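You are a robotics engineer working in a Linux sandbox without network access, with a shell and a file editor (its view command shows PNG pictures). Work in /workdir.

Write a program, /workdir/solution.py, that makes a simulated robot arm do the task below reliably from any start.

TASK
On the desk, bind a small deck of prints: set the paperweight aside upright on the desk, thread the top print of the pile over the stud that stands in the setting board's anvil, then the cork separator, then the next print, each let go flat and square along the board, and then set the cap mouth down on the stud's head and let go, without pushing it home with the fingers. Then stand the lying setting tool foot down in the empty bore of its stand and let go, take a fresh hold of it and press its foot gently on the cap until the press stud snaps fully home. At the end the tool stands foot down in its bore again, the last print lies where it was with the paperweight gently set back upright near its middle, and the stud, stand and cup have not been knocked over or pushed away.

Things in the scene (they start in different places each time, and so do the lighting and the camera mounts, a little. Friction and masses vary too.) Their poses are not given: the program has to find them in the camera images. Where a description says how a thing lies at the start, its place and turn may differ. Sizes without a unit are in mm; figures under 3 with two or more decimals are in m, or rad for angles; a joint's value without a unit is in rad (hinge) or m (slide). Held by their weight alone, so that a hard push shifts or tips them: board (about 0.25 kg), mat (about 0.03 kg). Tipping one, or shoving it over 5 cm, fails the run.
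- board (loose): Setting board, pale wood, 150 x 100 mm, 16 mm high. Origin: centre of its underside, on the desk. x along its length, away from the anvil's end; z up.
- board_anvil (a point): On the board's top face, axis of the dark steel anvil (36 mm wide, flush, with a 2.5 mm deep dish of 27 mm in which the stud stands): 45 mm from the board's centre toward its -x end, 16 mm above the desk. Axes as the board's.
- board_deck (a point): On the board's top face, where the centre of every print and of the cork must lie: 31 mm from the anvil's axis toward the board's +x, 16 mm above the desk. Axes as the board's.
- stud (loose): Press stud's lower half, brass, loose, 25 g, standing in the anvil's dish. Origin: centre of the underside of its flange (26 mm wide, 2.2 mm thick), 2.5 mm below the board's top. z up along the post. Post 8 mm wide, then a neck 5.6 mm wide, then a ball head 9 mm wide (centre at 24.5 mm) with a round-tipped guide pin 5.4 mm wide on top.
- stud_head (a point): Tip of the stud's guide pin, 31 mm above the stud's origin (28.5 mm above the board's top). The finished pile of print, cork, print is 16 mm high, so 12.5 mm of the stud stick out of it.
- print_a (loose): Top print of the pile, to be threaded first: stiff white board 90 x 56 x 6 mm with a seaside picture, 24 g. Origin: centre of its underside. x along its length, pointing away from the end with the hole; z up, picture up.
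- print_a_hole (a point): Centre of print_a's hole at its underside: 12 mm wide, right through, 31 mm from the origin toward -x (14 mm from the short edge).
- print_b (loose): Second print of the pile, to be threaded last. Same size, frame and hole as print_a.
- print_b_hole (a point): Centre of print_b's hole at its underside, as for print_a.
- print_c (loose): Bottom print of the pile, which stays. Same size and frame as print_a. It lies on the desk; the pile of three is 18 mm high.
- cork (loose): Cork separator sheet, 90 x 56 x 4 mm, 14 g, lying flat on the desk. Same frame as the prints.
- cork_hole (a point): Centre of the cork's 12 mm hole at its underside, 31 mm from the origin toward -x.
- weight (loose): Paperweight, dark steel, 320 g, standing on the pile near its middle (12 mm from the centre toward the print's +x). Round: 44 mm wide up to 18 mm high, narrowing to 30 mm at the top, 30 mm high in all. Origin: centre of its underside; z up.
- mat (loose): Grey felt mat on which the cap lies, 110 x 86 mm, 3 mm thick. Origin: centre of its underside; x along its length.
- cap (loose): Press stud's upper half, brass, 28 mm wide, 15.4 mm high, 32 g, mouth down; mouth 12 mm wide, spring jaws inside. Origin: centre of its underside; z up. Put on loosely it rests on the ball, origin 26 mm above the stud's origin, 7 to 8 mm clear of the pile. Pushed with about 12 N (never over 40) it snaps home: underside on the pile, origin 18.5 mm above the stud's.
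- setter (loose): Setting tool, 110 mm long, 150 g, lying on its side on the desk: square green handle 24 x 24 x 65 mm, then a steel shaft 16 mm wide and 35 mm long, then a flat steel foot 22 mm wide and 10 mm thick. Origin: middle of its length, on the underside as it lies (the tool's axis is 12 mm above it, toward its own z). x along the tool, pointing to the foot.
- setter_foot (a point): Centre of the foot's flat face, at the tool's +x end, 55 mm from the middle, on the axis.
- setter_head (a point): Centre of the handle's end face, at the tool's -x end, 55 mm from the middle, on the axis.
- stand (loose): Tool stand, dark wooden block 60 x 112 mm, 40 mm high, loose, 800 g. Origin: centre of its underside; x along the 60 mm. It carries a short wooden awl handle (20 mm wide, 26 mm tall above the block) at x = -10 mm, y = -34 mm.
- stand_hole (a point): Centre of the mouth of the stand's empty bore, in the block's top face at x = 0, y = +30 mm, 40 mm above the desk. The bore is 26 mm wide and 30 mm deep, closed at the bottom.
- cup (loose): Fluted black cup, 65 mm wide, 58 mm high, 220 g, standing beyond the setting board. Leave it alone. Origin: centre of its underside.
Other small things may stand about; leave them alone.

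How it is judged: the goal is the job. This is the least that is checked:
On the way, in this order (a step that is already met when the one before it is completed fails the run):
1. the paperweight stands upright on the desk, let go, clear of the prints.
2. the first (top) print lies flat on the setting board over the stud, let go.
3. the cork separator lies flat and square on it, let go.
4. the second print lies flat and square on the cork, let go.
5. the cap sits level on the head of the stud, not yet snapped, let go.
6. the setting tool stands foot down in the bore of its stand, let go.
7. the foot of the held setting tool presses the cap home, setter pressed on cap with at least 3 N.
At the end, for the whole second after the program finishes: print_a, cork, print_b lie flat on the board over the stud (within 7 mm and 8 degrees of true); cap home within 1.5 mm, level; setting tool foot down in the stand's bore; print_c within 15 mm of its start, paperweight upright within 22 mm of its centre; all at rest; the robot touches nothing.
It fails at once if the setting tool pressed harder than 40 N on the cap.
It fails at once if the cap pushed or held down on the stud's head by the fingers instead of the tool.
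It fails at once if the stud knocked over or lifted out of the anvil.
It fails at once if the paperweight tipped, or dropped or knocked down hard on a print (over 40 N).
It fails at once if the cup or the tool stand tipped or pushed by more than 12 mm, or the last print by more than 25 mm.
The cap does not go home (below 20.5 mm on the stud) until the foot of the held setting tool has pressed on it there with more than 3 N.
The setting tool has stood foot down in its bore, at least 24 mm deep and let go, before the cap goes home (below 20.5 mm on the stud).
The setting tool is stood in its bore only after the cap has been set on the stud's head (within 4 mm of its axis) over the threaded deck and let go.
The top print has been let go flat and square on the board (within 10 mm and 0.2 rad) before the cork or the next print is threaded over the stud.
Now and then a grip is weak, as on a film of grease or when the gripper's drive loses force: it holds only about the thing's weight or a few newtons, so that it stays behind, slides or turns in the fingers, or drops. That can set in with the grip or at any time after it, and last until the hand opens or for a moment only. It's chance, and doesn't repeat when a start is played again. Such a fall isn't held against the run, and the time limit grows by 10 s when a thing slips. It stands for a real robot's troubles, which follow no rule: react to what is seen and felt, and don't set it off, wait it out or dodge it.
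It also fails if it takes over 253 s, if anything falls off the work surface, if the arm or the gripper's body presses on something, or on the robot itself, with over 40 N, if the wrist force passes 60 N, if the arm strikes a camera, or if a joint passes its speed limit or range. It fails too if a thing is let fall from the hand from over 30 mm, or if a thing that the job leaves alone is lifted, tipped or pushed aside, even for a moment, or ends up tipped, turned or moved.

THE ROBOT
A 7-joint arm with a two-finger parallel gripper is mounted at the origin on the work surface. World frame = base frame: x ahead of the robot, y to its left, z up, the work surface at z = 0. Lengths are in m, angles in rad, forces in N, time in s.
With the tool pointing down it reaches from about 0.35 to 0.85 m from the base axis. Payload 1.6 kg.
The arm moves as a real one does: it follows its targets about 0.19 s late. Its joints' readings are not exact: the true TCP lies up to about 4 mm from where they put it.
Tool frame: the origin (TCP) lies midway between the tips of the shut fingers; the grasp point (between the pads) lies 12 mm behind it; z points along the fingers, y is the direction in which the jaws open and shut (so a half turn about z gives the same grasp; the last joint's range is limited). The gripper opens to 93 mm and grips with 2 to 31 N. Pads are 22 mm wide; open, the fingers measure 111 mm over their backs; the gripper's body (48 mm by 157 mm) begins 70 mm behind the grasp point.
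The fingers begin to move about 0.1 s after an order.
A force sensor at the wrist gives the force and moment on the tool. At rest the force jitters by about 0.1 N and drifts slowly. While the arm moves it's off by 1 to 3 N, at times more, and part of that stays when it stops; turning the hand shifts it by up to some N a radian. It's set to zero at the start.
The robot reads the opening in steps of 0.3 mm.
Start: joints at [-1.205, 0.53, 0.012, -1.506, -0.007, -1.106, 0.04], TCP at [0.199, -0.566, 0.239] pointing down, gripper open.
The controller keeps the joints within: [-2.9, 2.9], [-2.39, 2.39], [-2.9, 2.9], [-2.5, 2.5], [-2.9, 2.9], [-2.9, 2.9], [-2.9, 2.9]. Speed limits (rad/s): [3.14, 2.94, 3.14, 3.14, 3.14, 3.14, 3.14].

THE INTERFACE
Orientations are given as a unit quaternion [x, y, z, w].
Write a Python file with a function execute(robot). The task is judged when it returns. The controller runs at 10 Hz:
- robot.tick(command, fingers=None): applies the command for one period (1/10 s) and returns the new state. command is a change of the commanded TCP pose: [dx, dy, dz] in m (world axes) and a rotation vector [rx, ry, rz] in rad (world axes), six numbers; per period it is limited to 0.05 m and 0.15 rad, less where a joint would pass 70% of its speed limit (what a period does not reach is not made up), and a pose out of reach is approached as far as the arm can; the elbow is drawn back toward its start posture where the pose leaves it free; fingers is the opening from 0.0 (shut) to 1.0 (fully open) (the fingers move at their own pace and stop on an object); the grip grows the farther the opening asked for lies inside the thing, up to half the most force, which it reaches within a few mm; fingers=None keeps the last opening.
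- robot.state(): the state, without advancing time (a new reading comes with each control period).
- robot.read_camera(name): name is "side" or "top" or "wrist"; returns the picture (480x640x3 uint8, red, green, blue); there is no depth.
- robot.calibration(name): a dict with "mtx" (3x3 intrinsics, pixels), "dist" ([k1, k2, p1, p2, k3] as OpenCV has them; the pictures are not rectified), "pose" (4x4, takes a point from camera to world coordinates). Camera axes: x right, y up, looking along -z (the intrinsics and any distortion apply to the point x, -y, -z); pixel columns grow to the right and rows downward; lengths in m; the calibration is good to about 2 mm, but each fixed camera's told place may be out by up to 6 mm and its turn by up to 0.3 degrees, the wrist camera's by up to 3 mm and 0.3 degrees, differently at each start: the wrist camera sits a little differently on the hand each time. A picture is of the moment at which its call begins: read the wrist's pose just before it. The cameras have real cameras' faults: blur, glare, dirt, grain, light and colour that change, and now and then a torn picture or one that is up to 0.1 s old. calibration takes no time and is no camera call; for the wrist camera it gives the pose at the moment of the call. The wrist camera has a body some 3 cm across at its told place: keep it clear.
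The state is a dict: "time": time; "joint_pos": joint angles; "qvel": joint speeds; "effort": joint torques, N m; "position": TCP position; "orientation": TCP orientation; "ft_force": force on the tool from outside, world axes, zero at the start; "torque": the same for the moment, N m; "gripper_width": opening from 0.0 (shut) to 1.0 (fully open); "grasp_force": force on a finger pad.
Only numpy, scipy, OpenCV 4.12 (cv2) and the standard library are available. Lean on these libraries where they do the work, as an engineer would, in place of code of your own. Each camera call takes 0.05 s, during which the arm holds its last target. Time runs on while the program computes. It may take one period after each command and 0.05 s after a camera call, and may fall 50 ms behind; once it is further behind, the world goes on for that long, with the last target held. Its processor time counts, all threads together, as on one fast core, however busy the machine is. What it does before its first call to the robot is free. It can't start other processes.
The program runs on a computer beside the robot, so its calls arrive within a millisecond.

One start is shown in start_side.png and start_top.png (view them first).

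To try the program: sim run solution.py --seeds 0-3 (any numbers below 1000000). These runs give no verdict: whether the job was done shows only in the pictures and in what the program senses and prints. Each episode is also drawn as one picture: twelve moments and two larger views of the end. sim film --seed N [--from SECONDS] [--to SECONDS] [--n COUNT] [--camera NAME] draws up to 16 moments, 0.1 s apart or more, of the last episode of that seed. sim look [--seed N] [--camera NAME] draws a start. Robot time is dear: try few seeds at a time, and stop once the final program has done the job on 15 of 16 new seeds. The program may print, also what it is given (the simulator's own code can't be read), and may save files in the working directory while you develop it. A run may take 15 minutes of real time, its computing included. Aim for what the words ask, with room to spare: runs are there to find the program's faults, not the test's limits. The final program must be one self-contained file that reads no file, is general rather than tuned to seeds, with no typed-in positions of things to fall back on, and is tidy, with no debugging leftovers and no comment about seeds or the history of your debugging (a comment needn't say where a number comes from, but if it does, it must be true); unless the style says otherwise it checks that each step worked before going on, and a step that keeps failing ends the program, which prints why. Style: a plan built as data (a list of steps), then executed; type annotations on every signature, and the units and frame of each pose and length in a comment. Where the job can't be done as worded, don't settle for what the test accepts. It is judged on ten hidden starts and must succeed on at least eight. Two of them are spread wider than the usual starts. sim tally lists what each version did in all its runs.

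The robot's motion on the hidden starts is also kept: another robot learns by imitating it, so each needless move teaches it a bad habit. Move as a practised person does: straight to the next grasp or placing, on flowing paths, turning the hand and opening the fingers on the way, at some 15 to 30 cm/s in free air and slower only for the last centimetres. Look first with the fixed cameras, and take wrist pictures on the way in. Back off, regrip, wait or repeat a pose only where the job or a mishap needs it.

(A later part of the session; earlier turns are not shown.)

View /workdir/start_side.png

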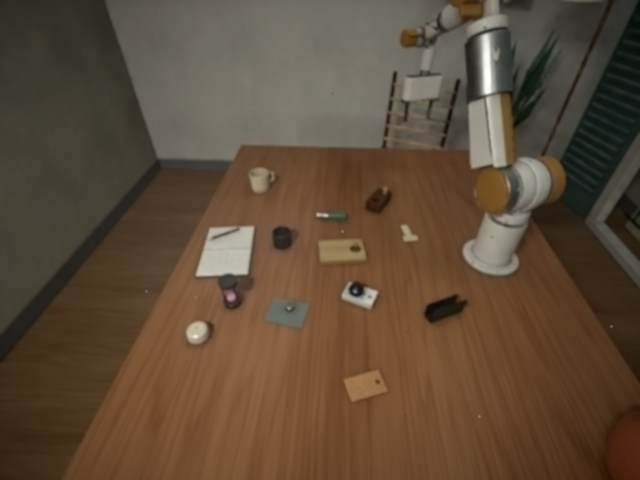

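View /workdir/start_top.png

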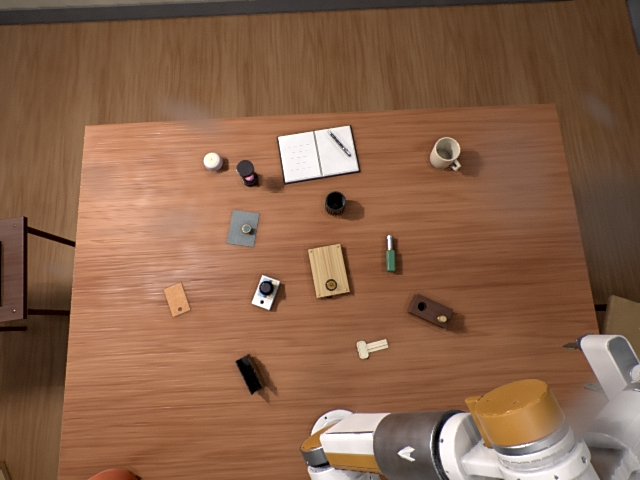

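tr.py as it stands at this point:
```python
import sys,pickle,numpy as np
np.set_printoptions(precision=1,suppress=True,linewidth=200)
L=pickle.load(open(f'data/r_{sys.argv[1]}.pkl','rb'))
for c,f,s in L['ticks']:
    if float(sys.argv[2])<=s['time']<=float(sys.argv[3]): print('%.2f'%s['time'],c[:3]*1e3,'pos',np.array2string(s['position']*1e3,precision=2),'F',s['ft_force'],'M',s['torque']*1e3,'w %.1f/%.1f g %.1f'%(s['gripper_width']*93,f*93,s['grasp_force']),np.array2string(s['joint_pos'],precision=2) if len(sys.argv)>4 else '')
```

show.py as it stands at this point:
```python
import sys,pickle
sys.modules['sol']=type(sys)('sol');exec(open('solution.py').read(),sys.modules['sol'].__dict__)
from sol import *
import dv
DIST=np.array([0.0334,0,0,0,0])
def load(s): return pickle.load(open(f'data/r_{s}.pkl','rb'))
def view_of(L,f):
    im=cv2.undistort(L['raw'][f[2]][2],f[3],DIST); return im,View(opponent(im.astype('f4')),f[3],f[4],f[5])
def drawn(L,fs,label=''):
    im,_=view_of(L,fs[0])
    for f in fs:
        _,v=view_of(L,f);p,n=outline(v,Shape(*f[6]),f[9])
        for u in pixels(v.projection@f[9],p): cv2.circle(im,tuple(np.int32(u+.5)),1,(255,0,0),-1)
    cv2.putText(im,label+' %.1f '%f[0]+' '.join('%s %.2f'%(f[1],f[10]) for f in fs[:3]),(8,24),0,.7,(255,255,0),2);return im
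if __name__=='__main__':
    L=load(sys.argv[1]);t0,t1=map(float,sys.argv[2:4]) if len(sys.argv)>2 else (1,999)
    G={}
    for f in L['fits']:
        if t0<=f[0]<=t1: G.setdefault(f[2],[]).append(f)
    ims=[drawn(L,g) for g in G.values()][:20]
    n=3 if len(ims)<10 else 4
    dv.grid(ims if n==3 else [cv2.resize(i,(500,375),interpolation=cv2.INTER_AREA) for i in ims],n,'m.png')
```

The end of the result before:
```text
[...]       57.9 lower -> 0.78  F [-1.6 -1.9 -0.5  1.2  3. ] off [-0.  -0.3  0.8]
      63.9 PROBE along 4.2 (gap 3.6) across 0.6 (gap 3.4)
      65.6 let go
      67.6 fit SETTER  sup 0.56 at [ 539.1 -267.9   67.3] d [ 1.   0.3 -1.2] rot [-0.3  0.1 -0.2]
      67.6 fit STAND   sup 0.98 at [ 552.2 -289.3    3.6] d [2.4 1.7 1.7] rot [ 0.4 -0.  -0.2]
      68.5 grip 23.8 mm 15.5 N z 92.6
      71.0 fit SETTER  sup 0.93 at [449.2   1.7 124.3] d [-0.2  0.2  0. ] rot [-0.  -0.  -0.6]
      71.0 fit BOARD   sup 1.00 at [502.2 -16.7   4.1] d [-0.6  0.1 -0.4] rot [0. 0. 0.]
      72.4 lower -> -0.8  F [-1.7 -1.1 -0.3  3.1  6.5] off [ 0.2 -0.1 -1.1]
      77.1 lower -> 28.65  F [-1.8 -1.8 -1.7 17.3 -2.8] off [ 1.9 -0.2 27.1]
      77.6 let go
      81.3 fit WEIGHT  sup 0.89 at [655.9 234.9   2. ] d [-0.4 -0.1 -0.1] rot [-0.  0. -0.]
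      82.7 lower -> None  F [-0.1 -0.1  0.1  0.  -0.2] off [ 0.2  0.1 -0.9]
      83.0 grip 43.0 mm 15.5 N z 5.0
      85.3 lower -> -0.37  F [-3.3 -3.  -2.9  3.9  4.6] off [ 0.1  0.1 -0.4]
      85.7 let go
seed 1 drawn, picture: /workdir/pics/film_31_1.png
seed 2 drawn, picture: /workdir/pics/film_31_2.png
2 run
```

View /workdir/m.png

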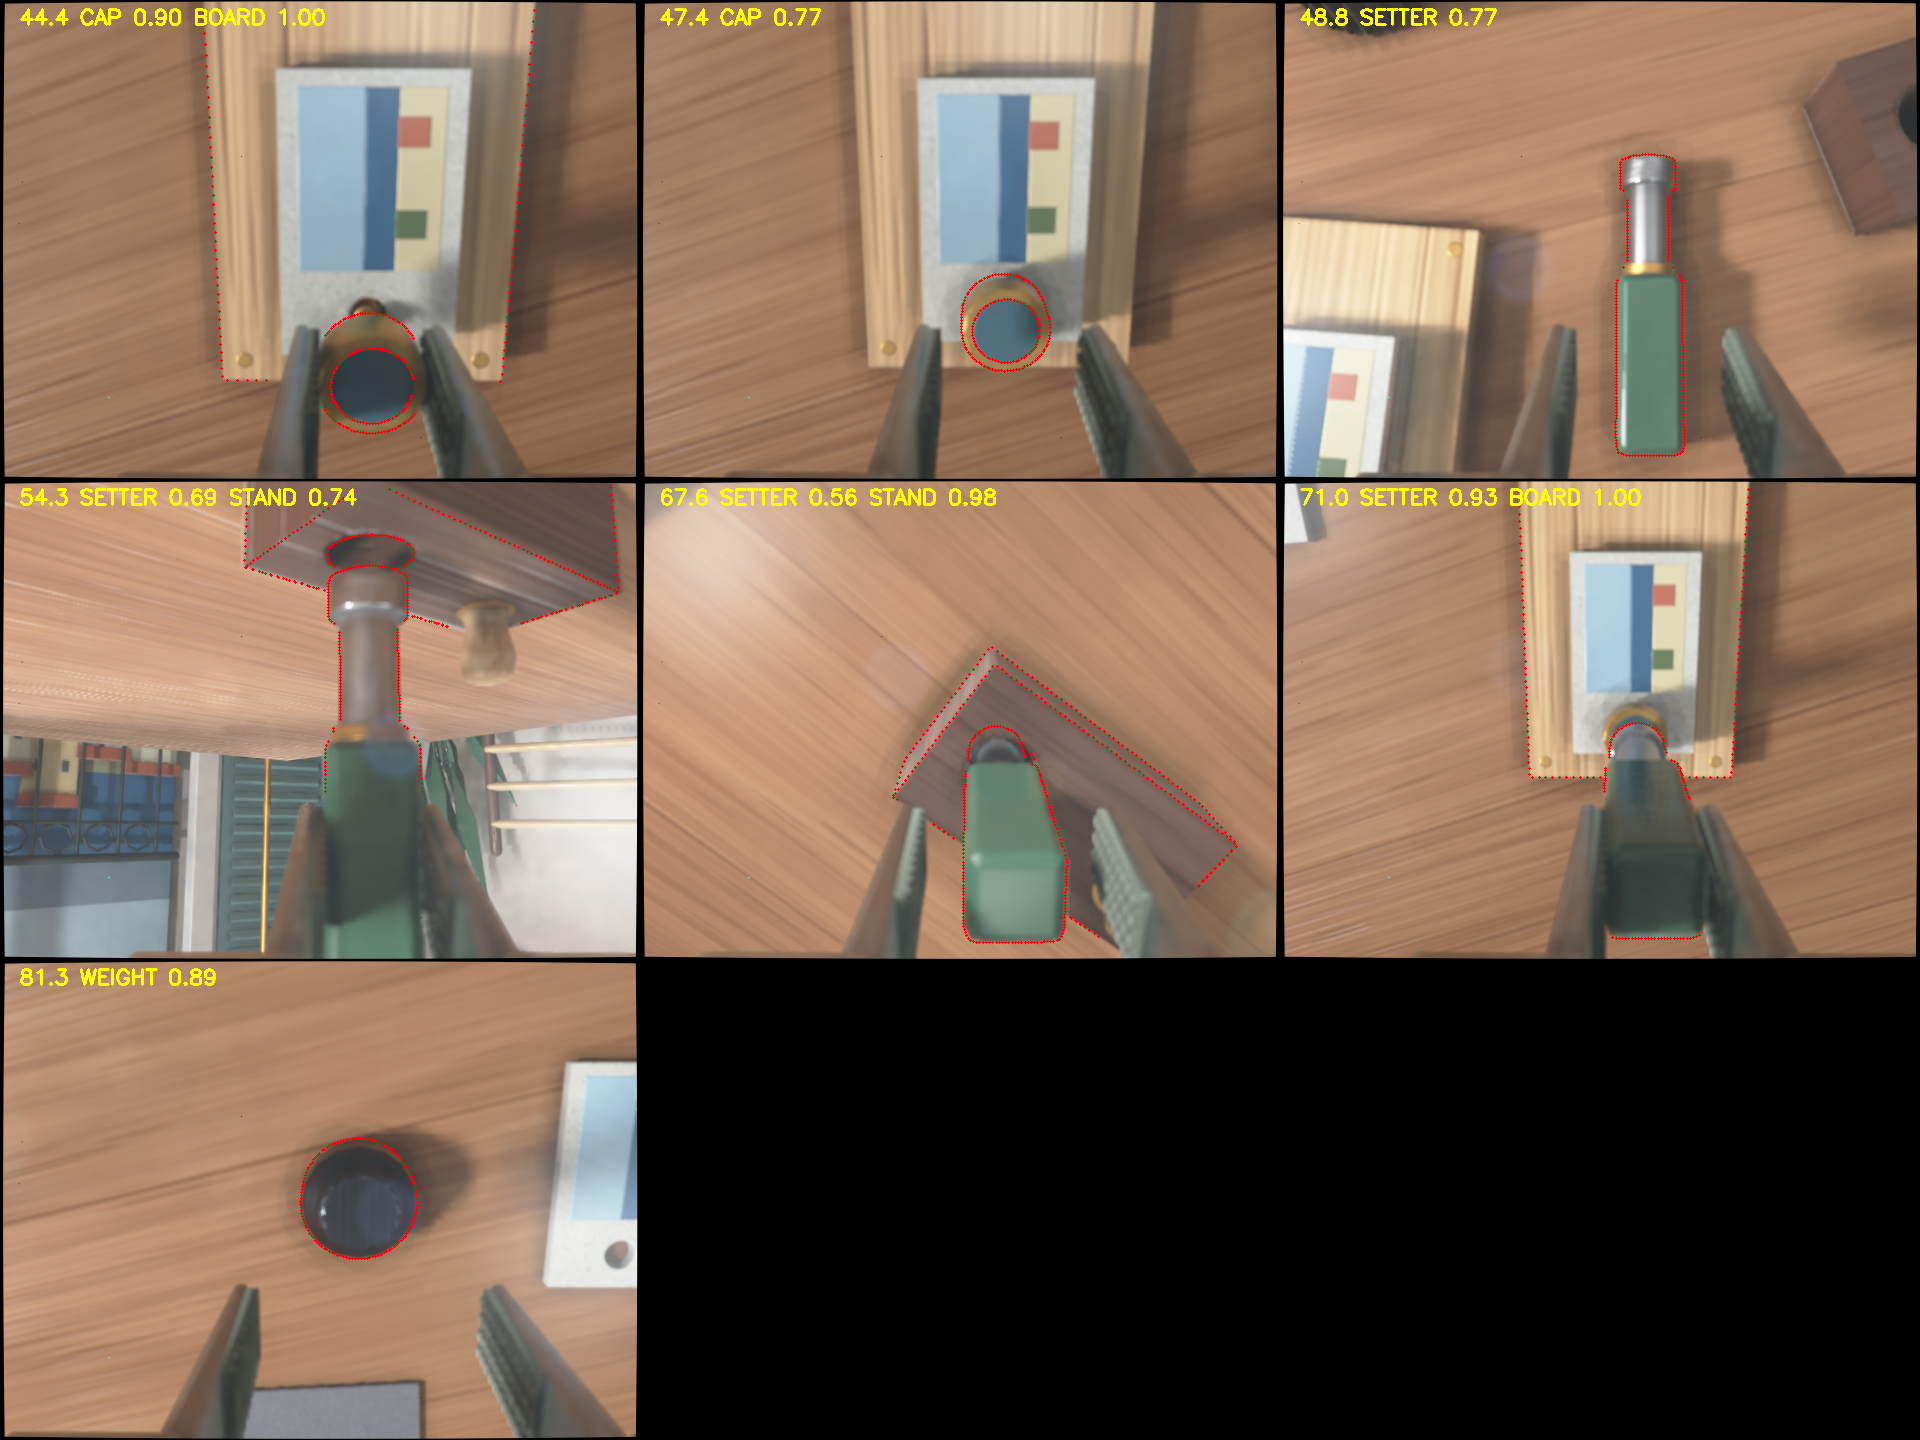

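```bash
cd /workdir; python3 tr.py 2 72 74.2; python3 tr.py 2 76 77.7; cat > t6.py <<'E'
from show import *
np.set_printoptions(precision=2,suppress=True,linewidth=200)
for s in (1,2):
  L=load(s)
  for f in [f for f in L['fits'] if f[1]=='BOARD']:
    im,v=view_of(L,f);T=at_height(f[9],.002)
    T=fit(v,BOARD,T,Doubt((.003,.003,.00001,.0001,.0001,.01))).pose
    p,n=outline(v,BOARD,T);u=pixels(v.projection@T,p);o,st=nearest_edges(v.image,u,n,4)
    g=[p[:,1]>.0499,p[:,1]<-.0499,p[:,0]<-.0749,np.hypot(p[:,0]+.045,p[:,1])<.02]
    print(s,round(f[0],1),T[:3,3]*1e3,np.array([np.median(o[m]) if m.any() else np.nan for m in g]), [np.polyfit(p[m,0]*10,o[m],1)[0].round(2) for m in g[:2]])
E
python3 t6.py
```

View /workdir/pics/film_31_2.png

```text
72.09 [ 0.   0.  -0.5] pos [460.11  -2.69 137.2 ] F [ 0.1  0.3 -1.1] M [-12.    5.2  -0.6] w 23.8/12.0 g 15.5 
72.19 [ 0.   0.  -0.5] pos [460.11  -2.7  136.71] F [-0.   0.  -0.3] M [ 4.2 15.8  1.6] w 23.8/12.0 g 15.5 
72.29 [ 0.   0.  -0.5] pos [460.23  -2.74 136.34] F [-0.3  0.6  3.1] M [ 54.7 136.6   2.3] w 23.8/12.0 g 15.5 
72.39 [0.  0.  1.6] pos [460.34  -2.79 136.04] F [-0.4  1.2  6.5] M [132.  232.    1.4] w 23.8/12.0 g 15.5 
72.49 [ 0.   0.  -0.9] pos [460.41  -2.8  136.05] F [-0.7  1.   4.6] M [135.4 281.8  -8. ] w 23.8/12.0 g 15.5 
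72.59 [ 0.  0. -1.] pos [460.33  -2.78 136.05] F [-0.6  1.1  5.6] M [124.6 222.7  -7.7] w 23.8/12.0 g 15.5 
72.69 [ 0.  0. -1.] pos [460.43  -2.85 135.73] F [-0.4  0.9  6.2] M [120.5 260.4  -1.1] w 23.8/12.0 g 15.5 
72.79 [ 0.   0.  -0.9] pos [460.48  -2.87 135.26] F [-1.6  0.8  6.2] M [162.5 363.6   3.3] w 23.8/12.0 g 15.5 
72.89 [ 0.   0.  -0.9] pos [460.49  -2.85 134.57] F [-0.7  0.4  3.7] M [ 68.5 201.3   2.5] w 23.8/12.0 g 15.5 
72.99 [ 0.  0. -1.] pos [460.42  -2.83 133.46] F [-0.4  0.3  1.7] M [19.1 84.5  2.1] w 23.8/12.0 g 15.5 
73.09 [ 0.  0. -1.] pos [459.9   -2.71 131.83] F [ 0.2 -0.1 -1.9] M [-0.6 13.3 -1.2] w 23.8/12.0 g 15.5 
73.19 [ 0.  0. -1.] pos [459.69  -2.72 130.51] F [ 0.3  0.  -1.4] M [-13.6   4.9   0.9] w 23.8/12.0 g 15.5 
73.29 [ 0.  0. -1.] pos [459.9   -2.78 129.64] F [-0.1  0.1 -1.7] M [-12.3  -2.8  -6.3] w 23.8/12.0 g 15.5 
73.39 [ 0.  0. -1.] pos [460.13  -2.89 129.21] F [-1.7  0.8 10.3] M [180.3 420.6   3.9] w 23.8/12.0 g 15.5 
73.49 [ 0.   0.  -0.6] pos [460.59  -3.06 129.12] F [-2.9  0.5 15.3] M [ 93.6 691.5   4.6] w 23.8/12.0 g 15.5 
73.59 [ 0.   0.  -0.3] pos [461.28  -3.31 129.  ] F [-3.1  0.4 19.1] M [ 52.4 689.3 -12.8] w 23.8/12.0 g 15.5 
73.69 [ 0.   0.  -0.1] pos [461.85  -3.5  128.89] F [-3.1  0.5 21.2] M [  7.  679.2   4.3] w 23.8/12.0 g 15.5 
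73.79 [0.  0.  2.9] pos [462.14  -3.6  128.82] F [-3.   0.5 23.4] M [ 58.7 694.5  -1.1] w 23.8/12.0 g 15.5 
73.89 [0.  0.  1.2] pos [461.97  -3.51 129.01] F [-1.2 -0.2 10.3] M [-141.1  278.4   -3. ] w 23.8/12.0 g 15.5 
73.99 [ 0.  -0.1  4.9] pos [461.21  -3.18 129.32] F [ 0.4  0.  -1.1] M [-17.4 -29.    1.8] w 23.8/12.0 g 15.5 
74.09 [ 0.7 -2.2  8.5] pos [459.    -2.86 131.11] F [-0.4 -0.2 -1.8] M [7.9 9.6 2.5] w 23.8/12.0 g 15.5 
74.19 [ 2.7 -7.8  8.5] pos [458.73  -4.14 136.84] F [ 0.   0.5 -2.4] M [ 27.5  18.2 -12.8] w 23.8/12.0 g 15.5 
76.09 [ 0.   0.  -0.2] pos [ 548.13 -260.08  133.5 ] F [-0.2  0.1 -1.3] M [ -3.7 -10.3  -5.6] w 23.8/12.0 g 15.5 
76.19 [ 0.   0.  -0.7] pos [ 548.19 -260.03  133.11] F [-0.2  0.3 -1.3] M [ 6.5 -6.9  5.2] w 23.8/12.0 g 15.5 
76.29 [ 0.   0.  -1.3] pos [ 548.18 -260.06  132.47] F [-0.1  0.1 -1.3] M [8.2 1.6 2.6] w 23.8/12.0 g 15.5 
76.39 [ 0.   0.  -1.8] pos [ 548.16 -260.09  131.43] F [ 0.2  0.3 -1.3] M [ 5.5 -4.7  1. ] w 23.8/12.0 g 15.5 
76.49 [ 0.  0. -2.] pos [ 548.21 -260.14  129.97] F [-0.3 -0.  -1.7] M [-2.8 -3.9  7.4] w 23.8/12.0 g 15.5 
76.59 [ 0.  0. -2.] pos [ 548.41 -260.24  128.25] F [-0.3 -0.  -1.2] M [ 2.9 -5.4 -2. ] w 23.8/12.0 g 15.5 
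76.69 [ 0.  0. -2.] pos [ 548.69 -260.37  126.45] F [-0.4  0.3 -1.8] M [2.4 2.5 6.9] w 23.8/12.0 g 15.5 
76.79 [ 0.   0.  -2.2] pos [ 548.71 -260.39  124.48] F [-0.   0.2 -1.8] M [-1.   3.8 -3.2] w 23.8/12.0 g 15.5 
76.89 [ 0.  0. -3.] pos [ 548.43 -260.26  122.21] F [-0.4  0.  -1.7] M [ 8.9 -1.5 -2. ] w 23.8/12.0 g 15.5 
76.99 [ 0.  0. -4.] pos [ 548.9  -260.35  121.22] F [-1.6  2.9 17.3] M [578.6 550.  -48.4] w 23.8/12.0 g 15.5 
77.09 [0.  0.  8.3] pos [ 550.04 -260.29  119.64] F [ 0.2  1.3 -2.8] M [ 235.7 -191.6   -2.7] w 23.8/12.0 g 15.5 
77.19 [0. 0. 0.] pos [ 548.88 -259.49  118.03] F [ 1.5  0.9 -2.1] M [ 171.9 -391.9    5.8] w 23.8/45.8 g 15.5 
77.29 [0. 0. 0.] pos [ 547.07 -259.9   118.98] F [-0.2  0.2 -0. ] M [-0.2  9.6 -5. ] w 39.8/45.8 g 0.0 
77.39 [0. 0. 0.] pos [ 547.4  -260.37  120.52] F [0.1 0.3 0.1] M [ -3.6 -12.5   6.3] w 45.0/45.8 g 0.0 
77.49 [0. 0. 0.] pos [ 547.82 -260.26  121.27] F [0.1 0.4 0.1] M [ 4.  -9.7  6.8] w 45.6/45.8 g 0.0 
77.59 [0. 0. 0.] pos [ 547.92 -260.15  121.53] F [0.2 0.2 0. ] M [ 3.  -9.1  5.3] w 45.6/45.8 g 0.0 
77.69 [0.  0.  1.2] pos [ 547.97 -260.14  121.8 ] F [0.1 0.2 0.1] M [ 3.8 -0.5 -0.4] w 45.6/45.8 g 0.0 
1 4.3 [473.83 -33.64   2.  ] [ 0.71  0.86  0.3  -0.15] [np.float64(0.18), np.float64(0.29)]
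1 17.4 [474.51 -33.27   2.  ] [0.98 0.98  nan  nan] [np.float64(0.28), np.float64(0.35)]
1 26.8 [474.49 -33.24   2.  ] [0.99 1.    nan  nan] [np.float64(0.27), np.float64(0.4)]
1 36.7 [474.5  -33.25   2.  ] [1.01 1.04  nan  nan] [np.float64(0.29), np.float64(0.37)]
1 45.3 [474.16 -33.3    2.  ] [0.95 0.9  0.88  nan] [np.float64(0.35), np.float64(0.3)]
1 69.8 [473.97 -33.24   2.  ] [0.54 0.54 0.51  nan] [np.float64(0.14), np.float64(0.07)]
2 4.4 [501.73 -17.02   2.  ] [ 1.11  0.45  0.11 -0.29] [np.float64(1.23), np.float64(-0.87)]
2 15.9 [502.82 -16.96   2.  ] [0.82 0.71  nan  nan] [np.float64(0.41), np.float64(0.77)]
2 26.6 [502.82 -16.96   2.  ] [0.8  0.72  nan  nan] [np.float64(0.36), np.float64(0.59)]
2 35.1 [502.01 -16.68   2.  ] [0.83 0.68 0.82  nan] [np.float64(0.46), np.float64(0.7)]
2 44.4 [502.03 -16.75   2.  ] [0.83 0.86 0.84  nan] [np.float64(0.27), np.float64(0.28)]
2 71.0 [501.86 -16.71   2.  ] [0.47 0.47 0.47  nan] [np.float64(0.01), np.float64(0.03)]
```

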